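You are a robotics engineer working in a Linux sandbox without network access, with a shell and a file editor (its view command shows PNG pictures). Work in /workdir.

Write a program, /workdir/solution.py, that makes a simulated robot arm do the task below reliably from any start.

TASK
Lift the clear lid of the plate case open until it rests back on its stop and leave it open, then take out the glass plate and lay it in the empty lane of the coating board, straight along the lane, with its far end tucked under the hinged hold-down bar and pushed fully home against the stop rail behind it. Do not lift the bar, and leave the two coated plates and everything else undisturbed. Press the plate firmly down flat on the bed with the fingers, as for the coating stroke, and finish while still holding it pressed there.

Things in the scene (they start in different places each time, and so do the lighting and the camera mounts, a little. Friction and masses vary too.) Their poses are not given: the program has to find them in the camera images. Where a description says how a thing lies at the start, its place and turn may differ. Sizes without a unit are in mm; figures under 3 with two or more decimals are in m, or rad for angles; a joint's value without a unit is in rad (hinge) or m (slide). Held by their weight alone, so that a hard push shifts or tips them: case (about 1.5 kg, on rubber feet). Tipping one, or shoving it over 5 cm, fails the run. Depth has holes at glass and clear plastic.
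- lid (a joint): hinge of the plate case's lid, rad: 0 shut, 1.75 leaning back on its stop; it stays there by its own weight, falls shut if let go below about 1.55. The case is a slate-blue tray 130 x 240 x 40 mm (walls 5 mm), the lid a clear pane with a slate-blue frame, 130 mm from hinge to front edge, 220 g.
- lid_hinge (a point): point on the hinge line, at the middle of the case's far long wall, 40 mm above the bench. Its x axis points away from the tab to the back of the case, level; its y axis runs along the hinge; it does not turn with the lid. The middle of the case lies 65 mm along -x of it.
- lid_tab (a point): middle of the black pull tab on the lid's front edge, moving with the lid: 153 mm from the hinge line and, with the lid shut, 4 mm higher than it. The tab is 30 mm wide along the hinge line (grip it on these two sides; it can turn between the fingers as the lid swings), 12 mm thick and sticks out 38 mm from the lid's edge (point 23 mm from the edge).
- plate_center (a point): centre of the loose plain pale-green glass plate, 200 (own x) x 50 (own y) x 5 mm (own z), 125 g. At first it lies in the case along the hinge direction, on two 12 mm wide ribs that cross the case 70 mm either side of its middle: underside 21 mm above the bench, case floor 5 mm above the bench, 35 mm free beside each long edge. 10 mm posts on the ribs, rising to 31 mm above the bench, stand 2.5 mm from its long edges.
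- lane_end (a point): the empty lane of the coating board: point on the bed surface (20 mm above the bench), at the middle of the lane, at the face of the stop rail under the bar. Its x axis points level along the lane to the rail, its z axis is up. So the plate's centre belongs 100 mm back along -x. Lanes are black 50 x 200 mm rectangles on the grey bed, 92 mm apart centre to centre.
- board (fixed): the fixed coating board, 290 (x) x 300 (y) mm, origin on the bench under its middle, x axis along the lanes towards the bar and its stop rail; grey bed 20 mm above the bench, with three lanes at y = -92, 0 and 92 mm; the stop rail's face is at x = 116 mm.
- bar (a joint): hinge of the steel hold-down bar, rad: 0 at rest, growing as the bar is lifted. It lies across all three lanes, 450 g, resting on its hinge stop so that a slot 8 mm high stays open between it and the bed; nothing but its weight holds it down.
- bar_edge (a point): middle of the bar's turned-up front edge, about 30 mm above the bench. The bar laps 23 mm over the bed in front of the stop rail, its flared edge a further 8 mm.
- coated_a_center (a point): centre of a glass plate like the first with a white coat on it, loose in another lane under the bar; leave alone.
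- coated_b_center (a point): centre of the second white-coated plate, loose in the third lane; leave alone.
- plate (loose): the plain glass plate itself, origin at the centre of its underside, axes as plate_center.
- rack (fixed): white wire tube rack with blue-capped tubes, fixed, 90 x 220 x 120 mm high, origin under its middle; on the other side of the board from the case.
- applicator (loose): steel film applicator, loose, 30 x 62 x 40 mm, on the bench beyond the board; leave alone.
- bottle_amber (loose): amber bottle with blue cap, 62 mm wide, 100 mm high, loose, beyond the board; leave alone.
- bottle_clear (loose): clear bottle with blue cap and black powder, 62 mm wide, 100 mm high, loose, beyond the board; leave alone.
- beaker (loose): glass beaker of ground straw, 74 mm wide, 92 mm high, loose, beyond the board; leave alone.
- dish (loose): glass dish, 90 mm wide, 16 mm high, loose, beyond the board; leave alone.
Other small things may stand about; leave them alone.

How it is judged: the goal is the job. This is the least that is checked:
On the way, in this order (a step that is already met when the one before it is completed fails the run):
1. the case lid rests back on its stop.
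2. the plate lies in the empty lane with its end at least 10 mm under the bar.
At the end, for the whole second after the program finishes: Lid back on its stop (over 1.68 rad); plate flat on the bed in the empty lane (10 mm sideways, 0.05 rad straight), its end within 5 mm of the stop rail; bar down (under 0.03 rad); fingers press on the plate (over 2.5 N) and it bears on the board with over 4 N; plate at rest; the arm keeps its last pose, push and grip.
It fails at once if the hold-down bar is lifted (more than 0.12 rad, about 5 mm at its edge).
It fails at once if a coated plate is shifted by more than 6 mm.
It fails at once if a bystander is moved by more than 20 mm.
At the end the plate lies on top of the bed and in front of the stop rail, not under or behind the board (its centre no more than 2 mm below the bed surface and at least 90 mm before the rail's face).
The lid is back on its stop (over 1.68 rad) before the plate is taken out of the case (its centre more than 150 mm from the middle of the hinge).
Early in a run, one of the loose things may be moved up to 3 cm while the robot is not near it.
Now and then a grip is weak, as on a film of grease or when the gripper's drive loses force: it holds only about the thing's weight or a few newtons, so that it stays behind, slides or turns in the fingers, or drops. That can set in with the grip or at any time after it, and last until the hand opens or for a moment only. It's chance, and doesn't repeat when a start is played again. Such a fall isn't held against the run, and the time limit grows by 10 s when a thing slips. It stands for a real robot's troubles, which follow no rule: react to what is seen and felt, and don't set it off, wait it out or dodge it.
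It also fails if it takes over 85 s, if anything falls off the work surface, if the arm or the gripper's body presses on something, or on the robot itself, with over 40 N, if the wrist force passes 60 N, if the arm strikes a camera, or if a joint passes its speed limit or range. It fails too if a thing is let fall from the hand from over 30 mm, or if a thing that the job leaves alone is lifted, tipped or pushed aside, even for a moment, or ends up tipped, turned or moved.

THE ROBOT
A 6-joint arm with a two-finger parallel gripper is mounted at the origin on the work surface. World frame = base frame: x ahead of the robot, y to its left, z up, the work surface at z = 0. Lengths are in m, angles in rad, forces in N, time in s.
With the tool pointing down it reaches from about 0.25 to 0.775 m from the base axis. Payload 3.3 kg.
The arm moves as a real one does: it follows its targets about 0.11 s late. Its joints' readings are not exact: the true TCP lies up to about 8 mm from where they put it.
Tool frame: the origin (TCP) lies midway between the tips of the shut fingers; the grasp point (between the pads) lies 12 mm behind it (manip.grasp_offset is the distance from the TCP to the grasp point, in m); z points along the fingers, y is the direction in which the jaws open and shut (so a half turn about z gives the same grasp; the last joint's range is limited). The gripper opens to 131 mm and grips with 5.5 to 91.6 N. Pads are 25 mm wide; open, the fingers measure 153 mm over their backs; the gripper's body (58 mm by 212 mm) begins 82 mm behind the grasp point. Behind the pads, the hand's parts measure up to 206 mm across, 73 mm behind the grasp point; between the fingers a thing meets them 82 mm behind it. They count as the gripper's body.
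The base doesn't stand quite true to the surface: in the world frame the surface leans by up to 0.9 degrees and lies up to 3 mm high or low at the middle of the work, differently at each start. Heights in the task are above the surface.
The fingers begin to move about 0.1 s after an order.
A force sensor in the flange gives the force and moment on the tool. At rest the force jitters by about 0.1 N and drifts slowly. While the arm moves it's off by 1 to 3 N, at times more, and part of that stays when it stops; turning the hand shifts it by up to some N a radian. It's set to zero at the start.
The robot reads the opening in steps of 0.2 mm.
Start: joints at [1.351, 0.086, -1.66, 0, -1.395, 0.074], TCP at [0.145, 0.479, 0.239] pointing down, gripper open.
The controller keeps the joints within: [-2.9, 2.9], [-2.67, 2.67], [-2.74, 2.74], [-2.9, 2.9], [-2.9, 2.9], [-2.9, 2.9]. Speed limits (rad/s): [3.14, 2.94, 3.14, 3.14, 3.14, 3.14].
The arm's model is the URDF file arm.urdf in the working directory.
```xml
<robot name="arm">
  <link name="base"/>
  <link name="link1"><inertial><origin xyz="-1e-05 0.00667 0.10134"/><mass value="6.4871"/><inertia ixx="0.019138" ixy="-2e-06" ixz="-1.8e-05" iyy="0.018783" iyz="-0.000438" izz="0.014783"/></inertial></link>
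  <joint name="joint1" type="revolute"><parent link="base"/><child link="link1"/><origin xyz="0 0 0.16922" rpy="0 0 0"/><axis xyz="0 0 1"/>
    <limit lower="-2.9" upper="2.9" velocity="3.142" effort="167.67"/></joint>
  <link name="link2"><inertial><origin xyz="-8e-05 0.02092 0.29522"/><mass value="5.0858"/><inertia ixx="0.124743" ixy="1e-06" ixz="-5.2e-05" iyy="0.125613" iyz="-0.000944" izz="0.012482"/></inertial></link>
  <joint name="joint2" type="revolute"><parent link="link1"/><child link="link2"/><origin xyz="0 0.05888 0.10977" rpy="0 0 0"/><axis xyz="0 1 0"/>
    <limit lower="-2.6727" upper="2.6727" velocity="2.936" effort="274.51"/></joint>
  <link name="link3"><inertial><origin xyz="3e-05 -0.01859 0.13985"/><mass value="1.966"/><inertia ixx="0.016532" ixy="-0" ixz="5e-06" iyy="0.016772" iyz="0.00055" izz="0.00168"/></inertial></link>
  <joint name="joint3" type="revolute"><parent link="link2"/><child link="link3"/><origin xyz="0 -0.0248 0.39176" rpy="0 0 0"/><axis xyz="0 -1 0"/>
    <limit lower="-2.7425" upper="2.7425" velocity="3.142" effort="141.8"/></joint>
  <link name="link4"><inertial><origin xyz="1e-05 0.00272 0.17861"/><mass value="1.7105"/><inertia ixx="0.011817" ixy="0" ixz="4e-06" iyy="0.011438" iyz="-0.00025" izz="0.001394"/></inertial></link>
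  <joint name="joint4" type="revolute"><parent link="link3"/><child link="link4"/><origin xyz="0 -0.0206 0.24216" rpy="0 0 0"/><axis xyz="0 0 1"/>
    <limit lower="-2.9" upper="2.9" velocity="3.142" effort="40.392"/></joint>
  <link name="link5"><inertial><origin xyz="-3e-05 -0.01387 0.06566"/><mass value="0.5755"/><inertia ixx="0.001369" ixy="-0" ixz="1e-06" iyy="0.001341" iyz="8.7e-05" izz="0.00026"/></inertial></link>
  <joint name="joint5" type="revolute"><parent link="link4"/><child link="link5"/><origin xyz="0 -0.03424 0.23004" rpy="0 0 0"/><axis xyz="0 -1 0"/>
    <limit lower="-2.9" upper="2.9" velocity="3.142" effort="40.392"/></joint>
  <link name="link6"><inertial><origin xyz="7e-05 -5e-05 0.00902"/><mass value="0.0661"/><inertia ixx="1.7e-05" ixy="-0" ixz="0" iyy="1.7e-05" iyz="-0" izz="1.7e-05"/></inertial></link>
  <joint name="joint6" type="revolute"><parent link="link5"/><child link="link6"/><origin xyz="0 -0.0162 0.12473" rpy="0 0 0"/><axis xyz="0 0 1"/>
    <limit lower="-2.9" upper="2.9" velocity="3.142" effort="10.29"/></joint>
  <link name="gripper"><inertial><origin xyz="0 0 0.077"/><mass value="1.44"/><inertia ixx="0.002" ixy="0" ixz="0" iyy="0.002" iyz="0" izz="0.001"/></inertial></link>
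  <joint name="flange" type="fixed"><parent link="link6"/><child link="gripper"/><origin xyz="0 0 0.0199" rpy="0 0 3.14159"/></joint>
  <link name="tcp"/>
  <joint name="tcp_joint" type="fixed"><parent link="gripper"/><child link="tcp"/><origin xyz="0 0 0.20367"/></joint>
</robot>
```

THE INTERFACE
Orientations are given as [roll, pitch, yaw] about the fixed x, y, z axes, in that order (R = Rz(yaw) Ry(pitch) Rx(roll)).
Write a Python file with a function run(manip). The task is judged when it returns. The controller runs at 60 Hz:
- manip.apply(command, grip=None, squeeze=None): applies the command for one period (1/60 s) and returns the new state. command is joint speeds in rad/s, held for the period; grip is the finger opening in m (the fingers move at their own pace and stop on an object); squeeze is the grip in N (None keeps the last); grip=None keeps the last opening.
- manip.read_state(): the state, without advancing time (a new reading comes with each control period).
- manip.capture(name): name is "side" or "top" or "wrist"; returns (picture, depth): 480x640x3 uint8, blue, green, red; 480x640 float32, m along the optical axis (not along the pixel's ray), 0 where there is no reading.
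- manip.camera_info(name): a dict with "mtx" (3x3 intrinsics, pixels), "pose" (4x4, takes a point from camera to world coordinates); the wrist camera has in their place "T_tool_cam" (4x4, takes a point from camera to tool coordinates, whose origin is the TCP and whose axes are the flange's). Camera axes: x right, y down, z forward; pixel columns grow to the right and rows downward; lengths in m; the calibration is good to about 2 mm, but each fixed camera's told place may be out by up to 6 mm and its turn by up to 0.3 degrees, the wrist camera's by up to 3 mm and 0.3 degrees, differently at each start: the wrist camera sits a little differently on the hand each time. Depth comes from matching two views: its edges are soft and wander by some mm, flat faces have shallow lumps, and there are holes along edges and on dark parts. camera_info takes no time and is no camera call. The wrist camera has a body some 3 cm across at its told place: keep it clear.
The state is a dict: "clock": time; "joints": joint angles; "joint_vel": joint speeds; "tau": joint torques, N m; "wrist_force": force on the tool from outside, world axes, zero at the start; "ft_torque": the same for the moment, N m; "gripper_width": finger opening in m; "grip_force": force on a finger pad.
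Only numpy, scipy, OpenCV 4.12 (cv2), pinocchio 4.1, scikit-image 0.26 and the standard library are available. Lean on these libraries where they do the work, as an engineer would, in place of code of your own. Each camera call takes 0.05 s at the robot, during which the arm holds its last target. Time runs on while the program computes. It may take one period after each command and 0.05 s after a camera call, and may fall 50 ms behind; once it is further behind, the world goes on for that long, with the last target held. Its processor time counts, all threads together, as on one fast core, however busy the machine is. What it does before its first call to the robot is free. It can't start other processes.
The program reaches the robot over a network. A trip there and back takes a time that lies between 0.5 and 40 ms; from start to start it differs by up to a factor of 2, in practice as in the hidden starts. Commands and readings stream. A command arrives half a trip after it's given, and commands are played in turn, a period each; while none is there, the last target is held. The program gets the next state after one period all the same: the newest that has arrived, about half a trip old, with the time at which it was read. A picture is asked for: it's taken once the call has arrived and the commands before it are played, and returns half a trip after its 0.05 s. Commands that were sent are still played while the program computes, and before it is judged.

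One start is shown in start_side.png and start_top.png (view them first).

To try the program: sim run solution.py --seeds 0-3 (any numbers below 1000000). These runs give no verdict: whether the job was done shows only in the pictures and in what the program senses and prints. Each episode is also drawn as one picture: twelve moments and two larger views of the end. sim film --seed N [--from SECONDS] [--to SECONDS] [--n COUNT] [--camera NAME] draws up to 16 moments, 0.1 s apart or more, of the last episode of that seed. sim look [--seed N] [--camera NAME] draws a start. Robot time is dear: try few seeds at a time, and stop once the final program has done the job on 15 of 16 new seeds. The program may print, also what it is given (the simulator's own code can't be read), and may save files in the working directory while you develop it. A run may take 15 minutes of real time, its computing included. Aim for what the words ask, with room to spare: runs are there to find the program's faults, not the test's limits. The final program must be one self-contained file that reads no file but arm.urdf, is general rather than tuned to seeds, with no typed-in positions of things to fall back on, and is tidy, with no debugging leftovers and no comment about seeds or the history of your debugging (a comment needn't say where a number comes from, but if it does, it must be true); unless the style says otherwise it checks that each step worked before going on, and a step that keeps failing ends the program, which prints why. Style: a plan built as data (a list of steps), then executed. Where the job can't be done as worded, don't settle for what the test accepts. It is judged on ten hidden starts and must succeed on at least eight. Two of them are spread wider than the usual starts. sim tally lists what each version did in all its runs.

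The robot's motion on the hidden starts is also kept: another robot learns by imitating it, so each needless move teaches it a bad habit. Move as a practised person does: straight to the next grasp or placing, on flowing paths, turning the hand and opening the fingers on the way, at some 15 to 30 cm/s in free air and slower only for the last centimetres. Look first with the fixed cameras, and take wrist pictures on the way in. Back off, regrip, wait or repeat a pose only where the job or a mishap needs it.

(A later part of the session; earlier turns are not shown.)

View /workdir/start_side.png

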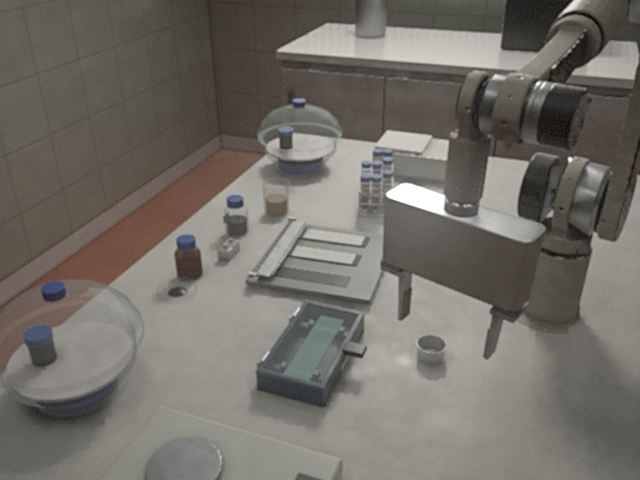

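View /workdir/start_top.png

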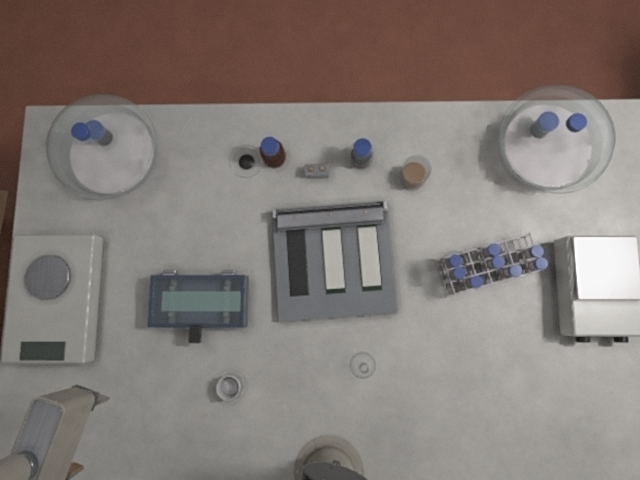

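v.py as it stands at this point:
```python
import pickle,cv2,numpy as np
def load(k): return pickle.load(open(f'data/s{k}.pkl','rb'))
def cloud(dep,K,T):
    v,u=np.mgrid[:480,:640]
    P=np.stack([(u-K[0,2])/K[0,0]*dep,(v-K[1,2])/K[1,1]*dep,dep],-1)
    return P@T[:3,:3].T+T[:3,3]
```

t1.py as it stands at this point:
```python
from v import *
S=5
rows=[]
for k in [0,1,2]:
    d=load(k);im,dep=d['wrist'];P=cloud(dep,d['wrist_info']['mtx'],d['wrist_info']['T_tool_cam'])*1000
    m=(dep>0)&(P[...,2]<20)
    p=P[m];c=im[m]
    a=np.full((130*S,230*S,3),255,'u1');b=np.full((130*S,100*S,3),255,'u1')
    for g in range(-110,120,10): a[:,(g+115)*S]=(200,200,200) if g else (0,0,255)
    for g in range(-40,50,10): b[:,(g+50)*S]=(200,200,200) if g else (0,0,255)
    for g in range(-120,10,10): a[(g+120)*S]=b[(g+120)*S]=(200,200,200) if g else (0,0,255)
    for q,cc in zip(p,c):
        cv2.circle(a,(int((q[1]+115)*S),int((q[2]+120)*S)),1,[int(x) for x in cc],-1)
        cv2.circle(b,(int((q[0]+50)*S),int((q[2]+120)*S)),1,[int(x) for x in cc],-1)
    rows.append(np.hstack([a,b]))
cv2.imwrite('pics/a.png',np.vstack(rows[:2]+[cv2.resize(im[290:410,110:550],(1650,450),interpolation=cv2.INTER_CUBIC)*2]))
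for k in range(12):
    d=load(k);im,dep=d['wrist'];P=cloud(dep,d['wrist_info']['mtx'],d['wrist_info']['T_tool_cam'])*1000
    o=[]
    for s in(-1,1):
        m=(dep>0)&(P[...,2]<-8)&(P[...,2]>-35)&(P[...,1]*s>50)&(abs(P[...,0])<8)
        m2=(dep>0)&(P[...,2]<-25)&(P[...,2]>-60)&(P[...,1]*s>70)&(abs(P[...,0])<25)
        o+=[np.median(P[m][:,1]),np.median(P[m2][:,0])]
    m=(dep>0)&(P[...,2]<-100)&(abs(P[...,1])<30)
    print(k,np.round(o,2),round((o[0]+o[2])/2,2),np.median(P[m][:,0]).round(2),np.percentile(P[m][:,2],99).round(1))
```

```bash
cd /workdir; cat > solution.py <<'E'
"""Open the plate case, lay its glass plate in the empty lane, push it home and press it down.

The job is the list PLAN at the end of the file. Poses are 4x4 matrices, lengths are in metres.

The gripper's body is too long to come straight down beside the open lid, so the plate is picked
with the hand leaning away from the lid. It then sits rolled between the pads; on the bed the
fingers ease open so that it settles flat, and close again to slide it under the bar.
"""
from collections import Counter, deque
from dataclasses import dataclass
from itertools import product
from typing import Callable

import cv2
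import numpy as np
import pinocchio as pin
from numpy.linalg import inv, norm
from scipy import ndimage
from scipy.optimize import least_squares
from scipy.spatial.transform import Rotation, Slerp

cv2.setNumThreads(1)


class Mishap(Exception):
    """A step did not work. `resume` names the step to go on from, if not the plan's default."""

    def __init__(self, why, resume=None):
        super().__init__(why)
        self.resume = resume


# ---------------------------------------------------------------- geometry

def pose(x=0.0, y=0.0, z=0.0, roll=0.0, pitch=0.0, yaw=0.0):
    T = np.eye(4)
    T[:3, :3] = pin.rpy.rpyToMatrix(float(roll), float(pitch), float(yaw))
    T[:3, 3] = x, y, z
    return T


def transform(T, points):
    return points @ T[:3, :3].T + T[:3, 3]


def heading(T):
    return np.arctan2(T[1, 0], T[0, 0])


def raised(T, height):
    return pose(z=height) @ T


def box(x, y, z):
    """Box (pose, half sizes) that spans the three (from, to) ranges."""
    spans = np.array([x, y, z], float)
    return pose(*spans.mean(1)), np.ptp(spans, axis=1) / 2


def placed(T, boxes):
    return [(T @ centre, half) for centre, half in boxes]


def gaps(poses, boxes, obstacles):
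    """Gap, negative for an overlap, of `boxes` carried to each pose: (poses, boxes, obstacles).

    It is the best separation along the boxes' face normals, so never more than the true distance.
    """
    own, own_half = (np.array(a) for a in zip(*boxes))
    other, other_half = (np.array(a) for a in zip(*obstacles))
    rel = (inv(np.asarray(poses)[:, None] @ own)[:, :, None] @ other)
    R, t = rel[..., :3, :3], rel[..., :3, 3]
    along_own = abs(t) - own_half[:, None] - np.einsum("pboij,oj->pboi", abs(R), other_half)
    along_other = (abs(np.einsum("pboij,pboi->pboj", R, t)) - other_half
                   - np.einsum("pboij,bi->pboj", abs(R), own_half))
    return np.maximum(along_own, along_other).max(-1)


DOWN = pose(roll=np.pi)       # the tool pointing down a frame's z axis, along the same x axis

# The case's frame: on the bench under its middle, x towards the hinge.
HINGE = pose(0.065, 0, 0.040)
TAB = np.array([-0.153, 0, 0.004])              # in the lid's frame
TAB_WIDTH = 0.030
LID_STOP, LID_ON_STOP, LID_RELEASE = 1.75, 1.68, 1.725
PANE_SIZE, PANE_HEIGHT = (0.110, 0.220), 0.046
PLATE_IN_CASE = pose(z=0.0235, yaw=np.pi / 2)
LID_BOXES = [box((-0.130, 0), (-0.120, 0.120), (0, 0.006)),
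             box((-0.168, -0.130), (-0.015, 0.015), (-0.002, 0.010))]
CASE_BOXES = [box((-0.065, 0.065), (-0.120, 0.120), (-0.02, 0.005))] + [
    part for s in (-1, 1) for part in (
        box((s * 0.060, s * 0.065), (-0.120, 0.120), (0, 0.040)),
        box((-0.065, 0.065), (s * 0.115, s * 0.120), (0, 0.040)),
        box((-0.060, 0.060), (s * 0.064, s * 0.076), (0, 0.021)),
        box((0.0275, 0.0375), (s * 0.064, s * 0.076), (0, 0.031)),
        box((-0.0375, -0.0275), (s * 0.064, s * 0.076), (0, 0.031)))]

# The board's frame: on the bench under its middle, x towards the bar.
BOARD_HALF, BED = (0.145, 0.150), 0.020
LANES = (-0.092, 0.0, 0.092)
LANE_START, BAR_FRONT, RAIL = -0.084, 0.085, 0.116
COAT_ENDS, COAT_HALF_WIDTH, COAT_HEIGHT = (-0.0725, 0.0785), 0.0235, 0.0253
BOARD_BOXES = [box((-0.145, 0.145), (-0.150, 0.150), (-0.02, BED)),
               box((BAR_FRONT, 0.145), (-0.150, 0.150), (0, 0.045))]

# The plate's frame: at its centre, x along it.
PLATE_HALF = np.array([0.100, 0.025, 0.0025])
PLATE_CORNERS = np.array(list(product((-1, 1), repeat=3))) * PLATE_HALF
HOME = RAIL - PLATE_HALF[0]                     # board x of the plate's centre when it is home

OPENING = 0.056                                 # clears both the tab and the plate
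PAD_HALF, FINGER_THICKNESS = 0.0125, 0.011
BODY_FACE_END = -0.1036                         # tool z at which the body's front face ends


def finger_boxes(opening):
    return [box((-PAD_HALF, PAD_HALF), (s * opening / 2, s * (opening / 2 + FINGER_THICKNESS)),
                (-0.085, 0)) for s in (-1, 1)]


BODY_BOXES = [box((-0.029, 0.029), (-0.106, 0.106), (-0.25, -0.0935)),
              box((-0.025, 0.025), (-0.067, 0.067), (-0.0935, -0.0845)),      # finger carriages
              box((0.029, 0.092), (-0.025, 0.020), (-0.21, -0.165))]          # camera


# ---------------------------------------------------------------- motion

PERIOD = 1 / 60
FAST, BRISK, NEAR, CREEP = 0.28, 0.20, 0.12, 0.010      # m/s
TURN_RATE, JOINT_RATE = 1.5, 2.4                        # rad/s
TOUCH_FORCE, CRASH_FORCE = 4.0, 30.0
BLEND = np.hanning(23)[1:-1] / np.hanning(23).sum()     # rounds a path's corners and speed changes


def sample_path(start, legs):
    """One pose per period along straight legs, each given as (end pose, speed)."""
    knots, times = [start], [0.0]
    for end, speed in legs:
        step = inv(knots[-1]) @ end
        turn = norm(pin.log3(step[:3, :3]))
        times.append(times[-1] + max(norm(step[:3, 3]) / speed, turn / TURN_RATE, 1e-3))
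        knots.append(end)
    knots = np.array(knots)
    t = np.linspace(0, times[-1], int(np.ceil(times[-1] / PERIOD)) + 1)[1:]
    path = np.tile(np.eye(4), (len(t), 1, 1))
    path[:, :3, :3] = Slerp(times, Rotation.from_matrix(knots[:, :3, :3]))(t).as_matrix()
    path[:, :3, 3] = np.transpose([np.interp(t, times, axis) for axis in knots[:, :3, 3].T])
    return path


def blended(path):
    """The weighted mean of each run of len(BLEND) poses in `path`."""
    mean = np.lib.stride_tricks.sliding_window_view(path, len(BLEND), axis=0) @ BLEND
    u, _, vt = np.linalg.svd(mean[:, :3, :3])
    mean[:, :3, :3] = u @ vt
    return mean


class Arm:
    """Streams blended tool paths; a move that does not stop flows into the next one."""

    def __init__(self, manip):
        self.manip = manip
        self.model = pin.buildModelFromUrdf("arm.urdf")
        self.data = self.model.createData()
        self.tcp_frame = self.model.getFrameId("tcp")
        self.state = manip.read_state()
        self.target = np.array(self.state["joints"])
        self.forces = deque([self.state["wrist_force"]], maxlen=12)
        self.opening = self.squeeze = None
        self.trail = deque(maxlen=len(BLEND))
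        self.halt()

    @property
    def aim(self):
        """Where the path given so far ends."""
        return self.trail[-1]

    @property
    def tcp(self):
        return self.forward(self.state["joints"])

    @property
    def width(self):
        return self.state["gripper_width"]

    def force(self, periods=2):
        return np.mean(list(self.forces)[-periods:], axis=0)

    def forward(self, joints):
        pin.framesForwardKinematics(self.model, self.data, np.asarray(joints))
        return self.data.oMf[self.tcp_frame].homogeneous.copy()

    def inverse(self, goal):
        q = self.target
        for _ in range(2):
            now = self.forward(q)
            error = np.r_[goal[:3, 3] - now[:3, 3], pin.log3(goal[:3, :3] @ now[:3, :3].T)]
            J = pin.computeFrameJacobian(self.model, self.data, q, self.tcp_frame,
                                         pin.LOCAL_WORLD_ALIGNED)
            q = q + np.linalg.solve(J.T @ J + 1e-5 * np.eye(6), J.T @ error)
        return np.clip(q, self.model.lowerPositionLimit + 0.03,
                       self.model.upperPositionLimit - 0.03)

    def tick(self, point):
        self.trail.append(point)
        speed = (self.inverse(blended(np.array(self.trail))[0]) - self.target) / PERIOD
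        speed /= max(1.0, abs(speed).max() / JOINT_RATE)
        self.target = self.target + speed * PERIOD
        self.state = self.manip.apply(speed, self.opening, self.squeeze)
        self.forces.append(self.state["wrist_force"])

    def halt(self, at=None):
        self.trail.extend([self.forward(self.target) if at is None else at] * len(BLEND))

    def move(self, *legs, stop=True, until=None):
        """Follow the legs. Returns True if `until` halted the arm on the way."""
        path = list(sample_path(self.aim, legs))
        if stop:
            path += [path[-1]] * (len(BLEND) - 1)
        for point in path:
            self.tick(point)
            if norm(self.force()) > CRASH_FORCE:
                self.give_way()
                raise Mishap("the hand ran into something")
            if until and until():
                self.halt()
                return True
        return False

    def give_way(self):
        push = self.force()
        self.halt(pose(*(0.004 * push / norm(push))) @ self.tcp)
        self.wait(0.4)

    def wait(self, seconds, until=None):
        for _ in range(round(seconds / PERIOD)):
            self.tick(self.aim)
            if until and until():
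                return True
        return False

    def resisted(self, direction, force=TOUCH_FORCE):
        """A test for a push against `direction` that is `force` more than the one felt now."""
        before = self.force(12)
        return lambda: (before - self.force()) @ direction > force

    def touch(self, goal):
        """Creep on towards `goal`. Returns True if something stopped the hand."""
        direction = goal[:3, 3] - self.aim[:3, 3]
        return self.move((goal, CREEP), until=self.resisted(direction / norm(direction)))

    def set_fingers(self, opening, squeeze=None):
        self.opening, self.squeeze = opening, squeeze

    def grip(self, width, squeeze):
        """Close on a thing of this width; if it gets away, the fingers stop a little inside it."""
        self.set_fingers(width - 0.005, squeeze)

    def gripped(self, width):
        """Wait for the grip; True if the fingers met a thing of about this width."""
        self.wait(0.7, until=lambda: self.state["grip_force"] > 0.6 * self.squeeze
                  and self.width < width + 0.002)
        self.wait(0.05)
        return not self.empty() and self.width < width + 0.003

    def empty(self):
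        return self.width < self.opening + 0.001 and self.state["grip_force"] < 1.0

    def release(self, opening=OPENING):
        self.set_fingers(opening)
        self.wait(0.6, until=lambda: self.width > opening - 0.003)


# ---------------------------------------------------------------- seeing

EXPOSURE_LEAD = 0.05          # a picture is this much older than the reading that follows it
GLASS_HEIGHT = 0.11           # allowed for glassware, which has no depth reading


@dataclass
class View:
    image: np.ndarray
    depth: np.ndarray
    K: np.ndarray
    camera: np.ndarray

    def rays(self, pixels, frame):
        """The camera's place and the pixels' directions, of unit depth, in `frame`."""
        T = inv(frame) @ self.camera
        flat = (pixels - self.K[:2, 2]) / self.K[0, 0]
        return T[:3, 3], flat @ T[:3, :2].T + T[:3, 2]

    def cloud(self, frame, stride=1):
        """Every stride-th pixel's point in `frame`; NaN where there is no depth."""
        pixels = np.moveaxis(np.mgrid[:480:stride, :640:stride][::-1], 0, -1)
        origin, rays = self.rays(pixels, frame)
        depth = self.depth[::stride, ::stride, None]
        return origin + rays * np.where(depth > 0, depth, np.nan)

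    def on_plane(self, pixels, frame, height):
        origin, rays = self.rays(pixels, frame)
        return origin + rays * (height - origin[2]) / rays[..., 2:]

    def project(self, frame, points):
        p = transform(inv(self.camera) @ frame, points)
        return p[..., :2] / p[..., 2:] * self.K[0, 0] + self.K[:2, 2]

    def holes(self, smallest):
        return opened(self.depth == 0, smallest)

    def hand(self):
        """Wrist pixels on or next to the hand itself, or at the picture's border."""
        mask = opened((self.depth > 0) & (self.depth < 0.192), 3)
        mask[[0, -1]] = mask[:, [0, -1]] = True
        return grown(mask, 11)


def opened(mask, size):
    return cv2.morphologyEx(mask.astype(np.uint8), cv2.MORPH_OPEN, np.ones((size, size))) > 0


def grown(mask, size):
    return cv2.dilate(mask.astype(np.uint8), np.ones((size, size))) > 0


def outlines(mask):
    found, _ = cv2.findContours(mask.astype(np.uint8), cv2.RETR_EXTERNAL, cv2.CHAIN_APPROX_NONE)
    return [contour[:, 0] for contour in found]


def rectangle(points):
    """Smallest rectangle round the points' x and y: its pose, x along it, and (length, width)."""
    centre, (a, b), angle = cv2.minAreaRect(np.float32(points[:, :2]))
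    return pose(*centre, yaw=np.radians(angle + (90 if b > a else 0))), (max(a, b), min(a, b))


def within(points, half_x, half_y):
    return (abs(points[..., 0]) < half_x) & (abs(points[..., 1]) < half_y)


def levelled(frame, points, height=0.0, reach=0.018):
    """`frame`, shifted and tilted to put the plane that its `points` show at `height`."""
    points = points[abs(points[..., 2] - height) < reach]
    if len(points) < 100:
        raise Mishap("a surface is not where it should be")
    A, z = np.c_[points[:, :2], np.ones(len(points))], points[:, 2] - height
    plane = np.array([0, 0, np.median(z)])
    for _ in range(4):
        error = abs(A @ plane - z)
        near = error <= 2 * np.median(error)
        plane = np.linalg.lstsq(A[near], z[near], rcond=None)[0]
    return frame @ pose(z=plane[2], roll=plane[1], pitch=-plane[0])


def wrist_mount(view, opening):
    """The wrist camera's pose on the tool, corrected by where it sees the open hand."""
    x, y, z = np.moveaxis(view.cloud(np.eye(4)), -1, 0)
    pads, fronts = [], []
    for side in (-1, 1):
        outside = side * y - opening / 2
        pads.append(np.median(y[(abs(z + 0.022) < 0.014) & (abs(outside) < 0.01)
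                                & (abs(x) < 0.008)]))
        fronts.append(np.median(x[(abs(z + 0.042) < 0.018) & (outside > 0.004)
                                  & (abs(x) < 0.025)]))
    face = (abs(y) < 0.03) & (abs(z + 0.11) < 0.025)
    face &= abs(x - np.median(x[face])) < 0.001
    shift = np.array([PAD_HALF - np.mean(fronts), -np.mean(pads),
                      BODY_FACE_END - np.percentile(z[face], 99)])
    return pose(*np.clip(np.nan_to_num(shift), -0.004, 0.004)) @ view.camera


def find_shut_case(view, bench):
    """The case's pose from the hole its pane leaves in the depth, and the misfit of that hole."""
    candidates = [rectangle(view.on_plane(outline, bench, PANE_HEIGHT))
                  for outline in outlines(view.holes(7)) if len(outline) > 100]
    if not candidates:
        return None, np.inf
    misfits = [abs(length - PANE_SIZE[1]) + abs(width - PANE_SIZE[0])
               for _, (length, width) in candidates]
    pane = bench @ candidates[np.argmin(misfits)][0]
    ways = [pane @ pose(yaw=turn) for turn in (-np.pi / 2, np.pi / 2)]

    def tab_points(case):
        points = view.cloud(case @ HINGE @ pose(*TAB), 2)
        return np.sum(within(points, 0.012, 0.015) & (abs(points[..., 2]) < 0.02))

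    return max(ways, key=tab_points), min(misfits)


def find_board(view, bench, case):
    """The board's pose and the y of its empty lane, from above."""
    points = view.cloud(bench)
    low = (points[..., 2] > 0.011) & (points[..., 2] < 0.05)
    low &= ~within(view.cloud(case), 0.080, 0.130)
    slabs = cv2.morphologyEx(ndimage.binary_fill_holes(low).astype(np.uint8), cv2.MORPH_OPEN,
                             cv2.getStructuringElement(cv2.MORPH_ELLIPSE, (25, 25)))
    candidates = [rectangle(view.on_plane(outline, bench, BED)) for outline in outlines(slabs)]
    candidates = [(abs(length - 0.300) + abs(width - 0.295), T)
                  for T, (length, width) in candidates]
    misfit, slab = min(candidates, key=lambda c: c[0], default=(np.inf, None))
    if misfit > 0.06:
        raise Mishap("the board is not in sight")

    def bar_height(board):
        strip = view.cloud(board @ pose(0.115), 2)
        return np.median(strip[within(strip, 0.02, 0.12), 2])

    board = max((bench @ slab @ pose(yaw=k * np.pi / 2) for k in range(4)), key=bar_height)
    points = view.cloud(board)
    return board, min(LANES, key=lambda y: view.image[within(points - (0, y, 0), 0.06, 0.015)].mean())


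def find_clutter(view, bench, case, board):
    """Boxes round everything else that stands near the case and the board."""
    pixels = np.moveaxis(np.mgrid[:480, :640][::-1], 0, -1)
    ground = view.on_plane(pixels, bench, BED)
    world = transform(bench, ground)
    on_case, on_board = (transform(inv(T), world) for T in (case, board))
    region = ((within(on_case, 0.30, 0.30) | within(on_board, 0.33, 0.36))
              & ~within(on_case - (-0.02, 0, 0), 0.105, 0.140) & ~within(on_board, 0.165, 0.162))
    points = view.cloud(bench)
    boxes = []

    def add(footprint, top):
        T, (length, width) = rectangle(footprint)
        boxes.append((bench @ T @ pose(z=top / 2),
                      np.array([length / 2 + 0.003, width / 2 + 0.003, top / 2])))

    for low, high in ((0.015, 0.06), (0.06, 0.09), (0.09, 0.17)):
        labels, _ = ndimage.label(opened(region & (points[..., 2] > low)
                                         & (points[..., 2] < 0.17), 3))
        for label, window in enumerate(ndimage.find_objects(labels), 1):
            part = points[window][labels[window] == label]
            if len(part) > 15:
                add(part, min(high, part[:, 2].max()))
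    for outline in outlines(view.holes(11) & region):
        add(view.on_plane(outline, bench, BED), GLASS_HEIGHT)
    return boxes


def find_open_lid(view, case):
    """The lid's pose and angle from the points of its frame near the stop."""
    lid = case @ HINGE @ pose(pitch=LID_STOP)
    points = view.cloud(lid, 2)
    pane = points - (-0.065, 0, 0)
    on_frame = within(pane, 0.064, 0.119) & ~within(pane, 0.056, 0.111) & (points[..., 0] < -0.02)
    lid = levelled(lid, points[on_frame], reach=0.025)
    axis = (inv(case) @ lid)[:3, 0]
    return lid, np.arctan2(-axis[2], axis[0])


def plate_mask(view):
    """The pixels of the plain plate: green glass, brighter than the coated plates' margins."""
    blue, green, red = cv2.split(cv2.GaussianBlur(view.image, (0, 0), 0.8).astype(np.float32))
    mask = (view.depth == 0) & (green - 0.6 * red - 0.4 * blue > 0.06 * (green + 10))
    core = opened(mask, 11)
    if core.sum() < 400:
        return None
    mask = opened(mask & (green > 0.55 * np.median(green[core])), 5)
    labels, _ = ndimage.label(mask)
    return labels == np.argmax(np.bincount(labels[mask]))


def plate_guess(view, mask, bench):
    footprint, _ = rectangle(view.on_plane(outlines(mask)[0], bench, BED))
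    return bench @ footprint @ pose(z=BED)


def fit_plate(view, mask, guess, hidden, trust=1.0):
    """The plate's pose that best matches its outline, and the share of the outline that agrees.

    `hidden` marks pixels where the outline may be another thing's; `trust` weighs the guess.
    """
    glass = opened(view.depth == 0, 3)
    outline = max(outlines(glass & grown(mask, 5)), key=len)
    outline = outline[~(hidden | grown(glass & ~grown(mask, 5), 3))[outline[:, 1], outline[:, 0]]]
    if len(outline) < 100:
        raise Mishap("too little of the plate is in sight")
    outline = outline[::3]
    prior = trust * np.array([5, 5, 30, 2, 2, 0.5])

    def residuals(p):
        hull = cv2.convexHull(np.float32(view.project(guess @ pose(*p), PLATE_CORNERS)),
                              returnPoints=False)[:, 0]
        corners = view.project(guess @ pose(*p), PLATE_CORNERS[hull])
        sides = np.roll(corners, -1, 0) - corners
        normals = sides[:, ::-1] * (1, -1) / (norm(sides, axis=1)[:, None] + 1e-9)
        outside = (outline @ normals.T - (corners * normals).sum(1)).max(1)
        return np.r_[outside + 0.5, prior * p]

    p = np.zeros(6)
    for loss, scale in (("soft_l1", 3.0), ("cauchy", 1.0)):
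        p = least_squares(residuals, p, loss=loss, f_scale=scale, max_nfev=20, ftol=1e-4,
                          x_scale=[0.01] * 3 + [0.1] * 3).x
    return guess @ pose(*p), np.mean(abs(residuals(p)[:-6]) < 2)


def rectangle_edges(ends, y, half_width, z):
    """Points on a rectangle's outline and the outward normals there: rows of (x, y, z, nx, ny)."""
    along = np.arange(ends[0] + 0.008, min(ends[1], BAR_FRONT) - 0.008, 0.006)
    across = y + np.linspace(-0.7, 0.7, 12) * half_width
    rows = [(x, y + s * half_width, z, 0, s) for s in (-1, 1) for x in along]
    rows += [(x, v, z, s, 0) for s, x in zip((-1, 1), ends) if x < BAR_FRONT for v in across]
    return np.array(rows)


def fit_edges(view, signal, hidden, frame, edges, reach, contrast):
    """Move `frame` in its plane until `signal` steps up across `edges`.

    Returns the frame and how many edge points agree with it, across x and across y.
    """
    steps = np.arange(-reach, reach, 0.0004)
    normals = np.c_[edges[:, 3:], np.zeros(len(edges))]
    pixels = np.float32(view.project(frame, edges[:, None, :3] + normals[:, None] * steps[:, None]))
    values = cv2.remap(np.float32(signal), pixels, None, cv2.INTER_LINEAR)
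    blind = cv2.remap(np.uint8(hidden), pixels, None, cv2.INTER_NEAREST, borderValue=1) > 0
    rise = np.where(blind, 0, ndimage.gaussian_filter1d(values, 1.5, axis=1, order=1))
    seen = rise.max(1) > contrast / 5
    edges, shifts = edges[seen], steps[rise.argmax(1)][seen]
    A = np.c_[edges[:, 3:], edges[:, 0] * edges[:, 4] - edges[:, 1] * edges[:, 3]]
    p, weights = np.zeros(3), np.ones(len(edges))
    for scale in (0.008, 0.004, 0.002, 0.001, 0.001, 0.001):
        p = np.linalg.solve(A.T * weights @ A + np.diag([0.1, 0.1, 0.001]), A.T * weights @ shifts)
        weights = 1 / (1 + ((A @ p - shifts) / scale) ** 2) ** 2
    agree = abs(A @ p - shifts) < 0.002
    return frame @ pose(p[0], p[1], yaw=p[2]), abs(edges[agree, 3:]).sum(0)


def refine_board(view, board, lane_y, plate):
    """The board's pose from close by: first from the coats' outlines, then from the lane's."""
    points = view.cloud(board, 3)
    bed = within(points - (-0.03, 0, 0), 0.100, 0.135)
    for y in set(LANES) - {lane_y}:
        bed &= abs(points[..., 1] - y) > 0.035
    board = levelled(board, points[bed], BED, reach=0.012)
    hand = view.hand()
    coats = np.vstack([rectangle_edges(COAT_ENDS, y, COAT_HALF_WIDTH, COAT_HEIGHT)
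                       for y in LANES if y != lane_y])
    glass = cv2.medianBlur(np.uint8(view.depth == 0), 3)
    for reach in (0.024, 0.005):
        board, support = fit_edges(view, glass, hand | grown(plate, 11), board, coats, reach, 0.5)
    if support[0] < 5 or support[1] < 15:
        raise Mishap("the coated plates are not in sight")
    lane = rectangle_edges((LANE_START, RAIL), lane_y, PLATE_HALF[1], BED)
    grey = cv2.GaussianBlur(view.image.mean(2, np.float32), (0, 0), 0.8)
    rim = grown(plate, 9) & grown(~plate, 9)
    by_lane, support = fit_edges(view, grey, hand | rim, board, lane, 0.005, 5)
    return by_lane if support[1] > 20 else board


# ---------------------------------------------------------------- choosing poses

TIP_GAP = 0.0012              # the fingertips' height over the bed while they hold the flat plate
HOVER = 0.075                 # their height over the bed at the end of the carry
LEAST_BITE, FULL_BITE = 0.002, 0.006      # how far a pad reaches past the plate's upper edge


def span(lean):
    """The plate's width between pads that lean against it by this angle."""
    return 2 * (PLATE_HALF[1] * np.cos(lean) + PLATE_HALF[2] * abs(np.sin(lean)))


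def grasp_pose(plate, offset, lean, bite):
    edge = PLATE_HALF[2] * np.cos(lean) - PLATE_HALF[1] * abs(np.sin(lean))
    return plate @ pose(offset, roll=lean) @ pose(z=edge - bite) @ DOWN


def choose_placing(job, offset):
    """Where along the lane to work so that the hand's body clears the lid and the rack.

    For a plate held `offset` ahead of its centre, returns (cost, x of the plate's centre when it
    is laid down, offset of the grip that slides it home).
    """
    xs = np.arange(-0.20, 0.075, 0.005)
    room = gaps([job.over_lane(x, TIP_GAP) for x in xs], BODY_BOXES,
                job.clutter + placed(job.lid, LID_BOXES)).min((1, 2))
    crowding = np.maximum(0, 0.010 - room) ** 2
    nearest = BAR_FRONT - PLATE_HALF[0] - 0.009
    options = []
    for centre, slide in product(nearest - np.arange(0, 0.085, 0.02),
                                 (offset, -0.045, -0.065, -0.085, 0.045)):
        stops = (centre + offset, centre + slide, HOME + slide)
        swept = (xs > min(stops) - 0.004) & (xs < max(stops) + 0.006)
        travel = abs(slide - offset) + HOME - centre
        options.append((3e4 * crowding[swept].max() + 5 * travel, centre, slide))
    return min(options)


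def choose_grasp(job):
    """The (offset along the plate, lean) of the most upright and central grasp that has room."""
    leans = np.radians(np.arange(-30, 30.5, 1.0))
    near = [b for b in job.obstacles()
            if gaps([job.plate], [box((-0.13, 0.13), (-0.15, 0.15), (-0.03, 0.25))], [b]) < 0]
    best = (np.inf,)
    for offset in (0.0, -0.02, 0.02, -0.04, 0.04, -0.06, 0.06):
        cost = 15 * abs(offset)
        if cost > best[0]:
            break
        poses = [grasp_pose(job.plate, offset, lean, LEAST_BITE) for lean in leans]
        fingers = gaps(poses, finger_boxes(OPENING), near)
        body = gaps(poses, BODY_BOXES, near) - 0.004
        overlap = np.maximum(0, -np.concatenate([fingers, body], 1)).max(1).sum(1)
        costs = cost + choose_placing(job, offset)[0] + 2 * abs(leans) + 1000 * overlap
        best = min(best, (costs.min(), offset, leans[costs.argmin()]))
    return best[1:]


def choose_route(job, start, goal, load=(), speed=FAST):
    """The quickest legs from `start` to `goal` that keep the hand and its `load` in free air."""
    boxes = BODY_BOXES + finger_boxes(OPENING) + list(load)
    obstacles = job.obstacles()
    wanted = min(0.015, gaps([start, goal], boxes, obstacles).min() - 0.002)
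    turn = pin.log3(start[:3, :3].T @ goal[:3, :3])
    routes = [[(goal, speed)]]
    for along, turned, inwards, up in product((0.3, 0.65), (0.1, 0.5, 0.9),
                                              (0, 0.05, 0.10), (0, 0.05, 0.15)):
        via = np.eye(4)
        via[:3, :3] = start[:3, :3] @ pin.exp3(turned * turn)
        via[:3, 3] = start[:3, 3] + along * (goal - start)[:3, 3]
        via[:2, 3] *= 1 - inwards / norm(via[:2, 3])
        via[2, 3] = max(start[2, 3], goal[2, 3]) + up
        if norm(via[:2, 3]) > 0.30:
            routes.append([(via, speed), (goal, speed)])

    def length(legs):
        knots = [start] + [end for end, _ in legs]
        steps = [inv(a) @ b for a, b in zip(knots, knots[1:])]
        return sum(np.hypot(norm(s[:3, 3]), 0.15 * norm(pin.log3(s[:3, :3]))) for s in steps)

    best = (-np.inf,)
    for legs in sorted(routes, key=length):
        pad = len(BLEND) // 2
        path = blended(np.concatenate([[start] * (pad + 1), sample_path(start, legs), [goal] * pad]))
        room = gaps(path[::4], boxes, obstacles).min()
        if room >= wanted:
            return legs
        if room > best[0]:
            best = (room, legs)
    return best[1]


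# ---------------------------------------------------------------- the job

class Job:
    """The robot and what it knows of the scene so far."""

    def __init__(self, manip):
        self.manip = manip
        self.arm = Arm(manip)
        self.mount = manip.camera_info("wrist")["T_tool_cam"]
        self.bench = self.case = self.lid = self.board = self.lane_y = None
        self.clutter = []
        self.lid_moved = self.lid_open = False
        self.plate = None               # its pose when last seen or set down
        self.plate_moved = self.plate_in_lane = False
        self.held = None                # its pose in the tool frame while it is gripped
        self.carry = None               # legs from the grasp to over the lane
        self.slide_offset = 0.0
        self.bed_error = 0.0            # the bed's height as felt less its height as seen

    def top_view(self):
        info = self.manip.camera_info("top")
        return View(*self.manip.capture("top"), info["mtx"], info["pose"])

    def wrist_view(self):
        """A wrist picture, with the arm's pose at its exposure, so the arm need not stand still."""
        before = self.arm.state
        image, depth = self.manip.capture("wrist")
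        after = self.manip.read_state()
        times = before["clock"], after["clock"]
        joints = [np.interp(times[1] - EXPOSURE_LEAD, times, pair)
                  for pair in zip(before["joints"], after["joints"])]
        return View(image, depth, self.manip.camera_info("wrist")["mtx"],
                    self.arm.forward(joints) @ self.mount)

    def on_tab(self, angle):
        """The upright tool pose that holds the tab with the lid at this angle."""
        x, _, z = transform(HINGE @ pose(pitch=angle), TAB)
        return self.case @ pose(x, 0, z - self.manip.grasp_offset) @ DOWN

    def over_lane(self, x, height):
        return self.board @ pose(x, self.lane_y, BED + self.bed_error + height) @ DOWN

    def on_board(self, T):
        return (inv(self.board) @ T)[:3, 3]

    def set_board(self, board):
        """Adopt a closer measurement of the board; the clutter was seen with it and follows it."""
        shift = board[:3, 3] - self.board[:3, 3]
        self.clutter = placed(pose(*shift), self.clutter)
        self.board = board

    def obstacles(self):
        coated = [box((LANE_START, RAIL), (y - 0.027, y + 0.027), (0, COAT_HEIGHT))
                  for y in LANES if y != self.lane_y]
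        return (placed(self.bench, [box((-1, 1), (-1, 1), (-0.1, 0))]) + self.clutter
                + placed(self.case, CASE_BOXES) + placed(self.lid, LID_BOXES)
                + placed(self.board, BOARD_BOXES + coated))


def survey(job):
    mount = View(*job.manip.capture("wrist"), job.manip.camera_info("wrist")["mtx"], job.mount)
    view = job.top_view()
    job.mount = wrist_mount(mount, job.arm.width)

    def bench_plane():
        middle = pose(0.5)
        points = view.cloud(middle, 4)
        return levelled(middle, points[within(points, 0.35, 0.55)], reach=0.035)

    # The bench's height is known better than the top camera's depth scale.
    view.depth = view.depth * view.camera[2, 3] / (view.camera[2, 3] - bench_plane()[2, 3])
    job.bench = bench_plane()
    job.case, misfit = find_shut_case(view, job.bench)
    if misfit > 0.03:
        raise Mishap("the shut case is not in sight")
    job.board, job.lane_y = find_board(view, job.bench, job.case)
    job.clutter = find_clutter(view, job.bench, job.case, job.board)


def look_at_case(job):
    arm = job.arm
    if job.lid_moved:
        arm.release()
        arm.move((pose(*(-0.03 * job.case[:3, 0])) @ raised(arm.aim, 0.01), BRISK), stop=False)
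    arm.set_fingers(OPENING)
    start, high = arm.aim, job.case @ pose(-0.040, 0, 0.215) @ DOWN
    legs = []
    for share in np.linspace(0, 1, 7)[1:]:      # bowed outwards, round the arm's own base
        T = pin.SE3.Interpolate(pin.SE3(start), pin.SE3(high), share).homogeneous
        T[:3, 3] = start[:3, 3] + share * (high - start)[:3, 3]
        T[:2, 3] *= max(1.0, min(0.34, norm(high[:2, 3])) / norm(T[:2, 3]))
        legs.append((T, FAST))
    arm.move(*legs, (job.case @ pose(-0.055, 0, 0.160) @ DOWN, 0.16), stop=False)
    view = job.wrist_view()
    bench = levelled(job.case, view.cloud(job.case, 4))
    case, misfit = find_shut_case(view, bench)
    job.lid_open = job.lid_moved and misfit > 0.06
    if job.lid_open:
        return
    if misfit < 0.06:
        job.case = case
    if misfit > 0.008:
        raise Mishap("the lid is not wholly in sight")


def grip_tab(job):
    arm = job.arm
    tab = job.on_tab(0)
    arm.move((raised(tab, 0.045), BRISK), (raised(tab, 0.015), NEAR), (tab, 0.07), stop=False)
    arm.wait(0.25)
    arm.grip(TAB_WIDTH, 7)
    job.lid_moved = True
    if not arm.gripped(TAB_WIDTH):
        raise Mishap("the fingers missed the tab")


def swing_lid(job):
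    arm = job.arm
    angles = np.linspace(0, LID_RELEASE, 30)[1:]
    speeds = np.interp(angles, [0, 0.3, 1.4, LID_RELEASE], [0.08, 0.18, 0.18, 0.08])
    if arm.move(*zip(map(job.on_tab, angles), speeds), until=arm.empty):
        raise Mishap("the tab slipped out of the fingers")
    arm.release()
    arm.move((pose(*(-0.035 * job.case[:3, 0])) @ raised(arm.aim, 0.005), BRISK), stop=False)


def see_plate(job, view):
    """Locate the free plate in a wrist view. Returns True if it was seen whole and clearly."""
    mask = plate_mask(view)
    if mask is None:
        return False
    bar = view.project(job.board, np.array([(BAR_FRONT - 0.003, -0.15, 0.03), (0.15, -0.15, 0.03),
                                            (0.15, 0.15, 0.03), (BAR_FRONT - 0.003, 0.15, 0.03)]))
    hand = view.hand()
    hidden = cv2.fillConvexPoly(np.uint8(hand), np.int32(np.round(bar)), 1) > 0
    plate, agreement = fit_plate(view, mask, plate_guess(view, mask, job.bench), hidden)
    if plate[:3, 0] @ job.arm.aim[:3, 0] < 0:
        plate = plate @ pose(yaw=np.pi)
    job.plate = plate
    ends = np.int32(view.project(plate, np.array([(-0.1, 0, 0), (0.1, 0, 0)])))
    ends = np.clip(ends, 0, (639, 479))
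    return agreement > 0.7 and not hand[ends[:, 1], ends[:, 0]].any()


def look_into_case(job):
    arm = job.arm
    outwards = np.sign(job.case[:3, 1] @ job.case[:3, 3])
    job.plate = job.case @ PLATE_IN_CASE @ pose(yaw=0 if outwards > 0 else np.pi)
    grasp = grasp_pose(job.plate, 0, outwards * np.radians(-17), 0)
    arm.move((grasp @ pose(-0.02, 0, -0.19), FAST), (grasp @ pose(-0.015, 0, -0.14), 0.16),
             stop=False)
    view = job.wrist_view()
    try:
        job.lid, angle = find_open_lid(view, job.case)
    except Mishap:
        angle = 0.0
    if angle < LID_ON_STOP:
        raise Mishap("the lid is not on its stop", resume="look at the case")
    moved = inv(job.case) @ job.lid
    job.case = job.case @ HINGE @ pose(moved[0, 3] - HINGE[0, 3], yaw=-moved[0, 1]) @ inv(HINGE)
    job.bench = job.case
    if not see_plate(job, view):
        job.plate_moved = True


def search_for_plate(job):
    """After a slip: back away along the fingers and find where the plate has come to lie."""
    arm = job.arm
    arm.release()
    back = max(0.0, (0.19 - arm.aim[2, 3]) / -arm.aim[2, 2])
    arm.move((arm.aim @ pose(z=-back), BRISK))
    job.plate = None
    for _ in range(3):
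        arm.wait(0.1)
        view = job.wrist_view()
        job.bench = levelled(pose(*arm.aim[:2, 3]), view.cloud(pose(*arm.aim[:2, 3]), 4),
                             reach=0.014)
        mask = plate_mask(view)
        if mask is not None:
            try:
                job.set_board(refine_board(view, job.board, job.lane_y, mask))
            except Mishap:
                pass                    # the board is out of this view
        if see_plate(job, view):
            break
        if job.plate is None:
            view = job.top_view()
            mask = plate_mask(view)
            if mask is None:
                raise Mishap("the plate is not in sight")
            job.plate = plate_guess(view, mask, job.bench)
        yaw = heading(job.plate)
        if np.cos(yaw - np.arctan2(job.plate[1, 3], job.plate[0, 3])) < 0:
            yaw += np.pi
        above = pose(*job.plate[:2, 3], 0.225, yaw=yaw) @ pose(-0.02) @ DOWN
        arm.move(*choose_route(job, arm.aim, above))
    else:
        raise Mishap("the plate cannot be seen clearly")
    rel = inv(job.board) @ job.plate
    job.plate_in_lane = (abs(rel[1, 3] - job.lane_y) < 0.012 and abs(rel[1, 0]) < 0.1
                         and rel[2, 2] > 0.995 and abs(rel[2, 3] - BED) < 0.010
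                         and -0.11 < rel[0, 3] < HOME + 0.01)
    if job.plate_in_lane:
        job.slide_offset = choose_placing(job, -0.045)[2]
        x = rel[0, 3] + job.slide_offset
        arm.move(*choose_route(job, arm.aim, job.over_lane(x, HOVER)),
                 (flat_grip(job, 0.02), BRISK), (flat_grip(job, TIP_GAP), 0.05))


def flat_grip(job, height):
    """The tool pose for the sliding grip on the plate that lies on the bed."""
    rel = inv(job.board) @ job.plate
    yaw = (heading(rel) + np.pi / 2) % np.pi - np.pi / 2
    return (job.board @ pose(*rel[:2, 3], BED + job.bed_error + height, yaw=yaw)
            @ pose(job.slide_offset) @ DOWN)


def pick_plate(job):
    arm = job.arm
    offset, lean = choose_grasp(job)
    ready, deepest = (grasp_pose(job.plate, offset, lean, bite) for bite in (-0.002, FULL_BITE))
    if job.plate_moved:
        arm.move(*choose_route(job, arm.aim, ready @ pose(z=-0.10)), stop=False)
    job.plate_moved = True
    arm.move((ready @ pose(z=-0.05), BRISK), (ready @ pose(z=-0.012), NEAR), (ready, 0.05),
             stop=False)
    arm.touch(deepest)
    arm.grip(span(lean), 15 if abs(lean) > 0.1 else 25)
    arm.wait(PERIOD)

    # The carry is worked out while the fingers close.
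    grasp = arm.aim
    job.held = inv(grasp) @ job.plate
    clear = raised(grasp, 0.040) @ pose(z=-0.030)
    _, centre, _ = choose_placing(job, offset)
    route = choose_route(job, clear, job.over_lane(centre + offset, HOVER + 0.03),
                         load=[(job.held, PLATE_HALF)], speed=0.24)
    job.carry = [(raised(grasp, 0.018), 0.07), (clear, 0.16), *route,
                 (job.over_lane(centre + offset, HOVER - 0.015), 0.14)]
    if not arm.gripped(span(lean)):
        raise Mishap("the fingers missed the plate")


def carry_plate(job):
    if job.arm.move(*job.carry, stop=False, until=job.arm.empty):
        raise Mishap("the plate slipped out of the fingers")


def look_at_lane(job):
    view = job.wrist_view()
    mask = plate_mask(view)
    if mask is None or job.arm.empty():
        raise Mishap("the plate is not in the hand", resume="search for the plate")
    tool = view.camera @ inv(job.mount)
    job.held = inv(tool) @ fit_plate(view, mask, tool @ job.held, view.hand(), trust=10)[0]
    try:
        job.set_board(refine_board(view, job.board, job.lane_y, mask))
    except Mishap:
        job.arm.move((job.over_lane(-0.03, HOVER + 0.05), NEAR))
        raise


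def lay_plate(job):
    arm = job.arm
    offset = -job.held[0, 3]
    _, centre, job.slide_offset = choose_placing(job, offset)
    x = centre + offset
    job.bed_error = 0.0
    height = np.clip(job.on_board(arm.aim)[2] - BED - 0.015, 0.04, HOVER)
    if abs(job.on_board(arm.aim)[0] - x) > 0.015:
        height = HOVER
    lost = arm.move((job.over_lane(x, height), NEAR), (job.over_lane(x, 0.018), NEAR),
                    (job.over_lane(x, 0.006), 0.05), stop=False, until=arm.empty)
    if lost:
        raise Mishap("the plate slipped out of the fingers")
    if not arm.touch(job.over_lane(x, -0.005)):
        raise Mishap("the bed was not felt")
    # Either the fingertips or the plate's lower edge, a little ahead of them, met the bed.
    felt = job.on_board(arm.tcp)[2] - BED
    job.bed_error = np.clip(0.0, felt - 0.0025, felt) if felt < 0.006 else 0.0
    job.plate = job.board @ pose(centre, job.lane_y, BED + PLATE_HALF[2])
    job.plate_in_lane = True
    arm.set_fingers(OPENING)
    arm.move((job.over_lane(x, TIP_GAP), 0.03), stop=False)
    arm.release()
    if abs(job.slide_offset - offset) > 0.002:
        arm.move((flat_grip(job, TIP_GAP), NEAR))


def grip_flat(job):
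    job.arm.grip(span(0), 20)
    if not job.arm.gripped(span(0)):
        raise Mishap("the plate does not lie flat between the fingers")


def slide_home(job):
    arm = job.arm
    along = job.board[:3, 0]
    home, height = HOME + job.slide_offset, TIP_GAP + 0.0005
    start = job.on_board(arm.aim)[0]
    jammed = arm.resisted(along, 10)
    if start < home - 0.006:
        legs = [(job.over_lane(home - 0.005, height), 0.06)]
        if start < BAR_FRONT - PLATE_HALF[0] + job.slide_offset - 0.015:
            legs.insert(0, (job.over_lane(home - 0.040, height), NEAR))
        if arm.move(*legs, stop=False, until=lambda: jammed() or arm.empty()):
            raise Mishap("the plate stuck or slipped on its way under the bar")
    if not arm.touch(job.over_lane(home + 0.008, height)):
        raise Mishap("the stop rail was not felt")
    short = home - job.on_board(arm.tcp)[0]
    if short > 0.003:
        raise Mishap(f"the plate stopped {short * 1000:.0f} mm before the rail")


def press_plate(job):
    arm = job.arm
    top = 2 * PLATE_HALF[2]
    x = HOME + job.slide_offset
    arm.release()
    arm.move((job.over_lane(x, top + 0.009), 0.06), stop=False)
    arm.wait(0.6, until=lambda: job.on_board(arm.tcp)[2] > BED + job.bed_error + top + 0.002)
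    arm.set_fingers(0.016, 20)
    arm.wait(0.1)
    arm.move((job.over_lane(x, top + 0.004), 0.04), stop=False)
    free = arm.force(12)
    if not arm.touch(job.over_lane(x, 0.0)):
        raise Mishap("the plate was not felt under the fingers")
    for _ in range(10):
        arm.wait(0.2)
        push = (arm.force(6) - free) @ job.board[:3, 2]
        if push > 8:
            break
        arm.move((raised(arm.aim, -0.0004), CREEP), stop=False)
    else:
        raise Mishap("the press does not build up")
    if abs(job.on_board(arm.tcp)[2] - BED - job.bed_error - top) > 0.003:
        raise Mishap("the fingers are not on the flat plate")
    print(f"done: the plate is home and pressed with {push:.0f} N")


# ---------------------------------------------------------------- the plan

@dataclass(frozen=True)
class Step:
    name: str
    action: Callable
    fallback: str                                   # the step to go on from after a mishap
    needed: Callable = lambda job: True


def lid_shut(job):
    return not job.lid_open


def plate_elsewhere(job):
    return not job.plate_in_lane


PLAN = [
    Step("survey the bench", survey, "survey the bench"),
    Step("look at the case", look_at_case, "look at the case"),
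    Step("grip the tab", grip_tab, "look at the case", lid_shut),
    Step("swing the lid open", swing_lid, "look at the case", lid_shut),
    Step("look into the case", look_into_case, "look into the case"),
    Step("search for the plate", search_for_plate, "search for the plate",
         lambda job: job.plate_moved),
    Step("pick the plate", pick_plate, "search for the plate", plate_elsewhere),
    Step("carry the plate", carry_plate, "search for the plate", plate_elsewhere),
    Step("look at the lane", look_at_lane, "look at the lane", plate_elsewhere),
    Step("lay the plate down", lay_plate, "search for the plate", plate_elsewhere),
    Step("grip the flat plate", grip_flat, "search for the plate"),
    Step("slide the plate home", slide_home, "search for the plate"),
    Step("press the plate", press_plate, "search for the plate"),
]
TRIES = 4


def run(manip):
    job = Job(manip)
    names = [step.name for step in PLAN]
    failures = Counter()
    index = 0
    while index < len(PLAN):
        step = PLAN[index]
        try:
            if step.needed(job):
                step.action(job)
            index += 1
        except Mishap as mishap:
            failures[step.name] += 1
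            print(f"{job.arm.state['clock']:.1f} s, {step.name}: {mishap}")
            if failures[step.name] == TRIES:
                print(f"giving up: '{step.name}' failed {TRIES} times")
                job.arm.wait(0.4)
                return
            index = names.index(mishap.resume or step.fallback)
E
cat > t6.py <<'E'
import pickle,time,numpy as np,cv2
import solution as S
from solution import *
np.set_printoptions(precision=1,suppress=True,linewidth=170)
class M:
    grasp_offset=.0115
    def __init__(s,k): s.d=pickle.load(open(f'data/s{k}.pkl','rb'))
    def read_state(s): return s.d['state']
    def capture(s,n): return s.d[n]
    def camera_info(s,n): return s.d[n+'_info']
def job(k):
    j=Job(M(k));survey(j);j.lid=j.case@HINGE@pose(pitch=LID_STOP);return j
if __name__=='__main__':
  sh=[]
  for k in range(30):
    t=time.process_time();j=job(k);t=time.process_time()-t
    sh.append((j.mount-j.manip.d['wrist_info']['T_tool_cam'])[:3,3]*1000)
    v=j.top_view();v.depth=v.depth
    g=cv2.GaussianBlur(v.image.mean(2,np.float32),(0,0),.5);h=np.zeros((480,640),bool)
    B=j.board
    lane=rectangle_edges((LANE_START,RAIL),j.lane_y,.025,BED)
    for r in(.01,.005):B,s=fit_edges(v,g,h,B,lane,r,3)
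    o=[]
    for y in LANES:
        if y==j.lane_y: continue
        F=B@pose(0,y)
        for r in(.008,.005):F,s=fit_edges(v,-g,h,F,rectangle_edges(COAT_ENDS,0,COAT_HALF_WIDTH,COAT_HEIGHT),r,3)
        d=inv(B@pose(0,y))@F;o+=[d[0,3]*1e3,d[1,3]*1e3,heading(d)*100]
    d=inv(j.board)@B
    print(k,round(t,2),sh[-1],j.lane_y,len(j.clutter),'board err',np.r_[d[:2,3]*1e3,heading(d)*100],'coats',np.array(o),round(heading(j.case),2))
  print(np.mean(sh,0))
E
OMP_NUM_THREADS=1 python t6.py
```

```text
0 0.19 [ 0.7 -1.   1. ] 0.0 31 board err [-0.7  2.5 -1.1] coats [-0.5 -0.2 -0.2 -0.1  0.6 -0. ] -0.16
1 0.14 [0.8 1.8 0.3] 0.092 27 board err [-0.3 -0.   1. ] coats [-0.4  0.8  0.5 -0.8  0.5  0.4] 0.19
2 0.15 [ 1.4 -0.6 -0.5] 0.092 28 board err [-0.5 -0.5 -1.1] coats [-0.4 -0.3 -0.2 -0.3 -0.1 -0.2] -0.15
3 0.14 [-0.8 -0.2  1.3] -0.092 23 board err [ 1.4  0.2 -0.7] coats [-0.7 -0.6 -0.2 -0.5 -0.5  0. ] -0.18
4 0.14 [-1.6 -0.3 -2. ] 0.0 31 board err [ 2.7  0.9 -0.1] coats [-1.2 -0.1  0.1 -1.4 -0.5  0.2] 0.08
5 0.14 [-3.  -1.  -0.8] -0.092 30 board err [-0.3 -0.8 -0.3] coats [-0.5 -0.1 -0.3 -0.  -0.5 -0.6] 0.32
6 0.15 [-0.6 -1.1  2. ] -0.092 36 board err [ 0.4  0.5 -1.3] coats [-0.8  0.5  0.3 -1.   0.7  0.3] 0.26
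7 0.14 [-0.6  0.6  0.8] 0.0 20 board err [-0.  -0.3 -0.6] coats [-0.   0.   0.4 -0.2 -0.2  0.3] -0.06
8 0.14 [0.1 0.7 0.8] 0.0 30 board err [1.  2.2 0.9] coats [-0.5 -0.4 -0.1 -0.5 -0.1  0.1] -0.1
9 0.16 [-1.1 -1.5  1.3] -0.092 19 board err [-0.1  1.6 -0.2] coats [-0.4  0.2  0.2 -0.3  0.1 -0.1] 0.12
10 0.14 [ 1.2  1.6 -1.3] 0.092 29 board err [-0.5  1.  -0.7] coats [-1.3 -0.1 -0.4 -1.3 -0.2 -0. ] -0.27
11 0.14 [ 1.7 -1.2 -0.9] 0.092 28 board err [-0.3 -0.3  1.3] coats [-1.3  0.5 -0.2 -1.2  0.1 -0.1] -0.42
12 0.14 [-1.7 -0.   1.9] 0.0 24 board err [ 0.6  1.5 -0.7] coats [-0.3 -0.9  0.2 -0.6 -1.   0.1] 0.05
13 0.14 [-0.3 -1.8  1.2] 0.0 27 board err [ 0. -0.  1.] coats [-0.3 -0.2 -0.2 -0.2  0.4 -0.6] -0.01
14 0.15 [ 0.4 -0.6  0.6] 0.092 33 board err [1.  0.7 0.5] coats [-0.  -0.2 -0.  -0.  -0.2 -0. ] 0.48
15 0.15 [-0.9  2.5  2. ] 0.0 22 board err [0.8 1.4 1.7] coats [ 0.2 -0.2 -0.  -0.  -0.3 -0.2] 0.18
16 0.15 [1.  0.2 1.4] 0.0 26 board err [0.2 1.  0.3] coats [ 0.3 -0.8  0.2 -0.1 -0.5  0.1] -0.09
17 0.14 [-2.4  0.2  1.7] -0.092 27 board err [ 0.4 -0.3  2.2] coats [-1.2  0.2  0.1 -1.8  0.3  0.3] 0.33
18 0.15 [ 1.4 -0.7  1.5] 0.0 22 board err [0.4 0.5 0. ] coats [-2.2  0.2  0.5 -2.4 -0.4  0.3] 0.15
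19 0.14 [0.2 1.5 0.1] 0.0 27 board err [-0.5  0.8  1.5] coats [-0.8 -0.5 -0.2 -0.3 -1.2 -0.2] 0.0
20 0.14 [-1.1 -0.2  1.3] -0.092 38 board err [ 0.4 -1.4  0.3] coats [-1.3  0.3  0.6 -0.7  0.1 -0.6] -0.48
21 0.14 [-1.6 -0.5  0.8] 0.0 29 board err [-0.1  0.9  0.2] coats [ 1.1 -0.3  0.3  0.6  0.6  0.5] -0.1
22 0.14 [-0.1 -0.7 -0.6] 0.092 29 board err [0.6 1.3 0.8] coats [ 0.6  0.3 -0.2 -0.1  0.1 -0. ] -0.11
23 0.14 [ 0.2 -0.5  2.2] 0.0 20 board err [ 0.2 -0.7 -0. ] coats [ 0.2 -0.1  0.  -0.2  0.   0.4] 0.19
24 0.14 [-2.7  2.2 -0.8] 0.092 27 board err [ 1.4 -0.9 -0.9] coats [-0.9  0.4 -0.8 -1.   0.7 -0.2] -0.05
25 0.14 [ 1.   1.7 -0.1] 0.092 22 board err [ 0.4  1.6 -0.1] coats [ 0.7  1.6  0.2  0.8 -0.6  1.3] -0.12
26 0.14 [1.5 0.4 0.9] 0.092 26 board err [ 1.7 -0.1  1. ] coats [-1.6  0.7 -0.4 -1.7  0.1 -0.1] 0.42
27 0.14 [-0.5 -2.1 -1.3] 0.092 36 board err [-0.7 -0.8  0. ] coats [ 0.4 -0.4 -0.2  0.5 -0.2  0.3] 0.47
28 0.14 [-2.   1.  -0.9] 0.0 28 board err [-0.1 -1.  -0.9] coats [-0.2 -0.5 -0.   0.1 -0.1 -0.2] -0.31
29 0.15 [ 0.7 -0.4  1.5] 0.0 37 board err [2.  0.3 0.8] coats [-0.9  0.4  0.3 -0.5 -0.1 -0.2] -0.43
[-0.3 -0.   0.5]
```

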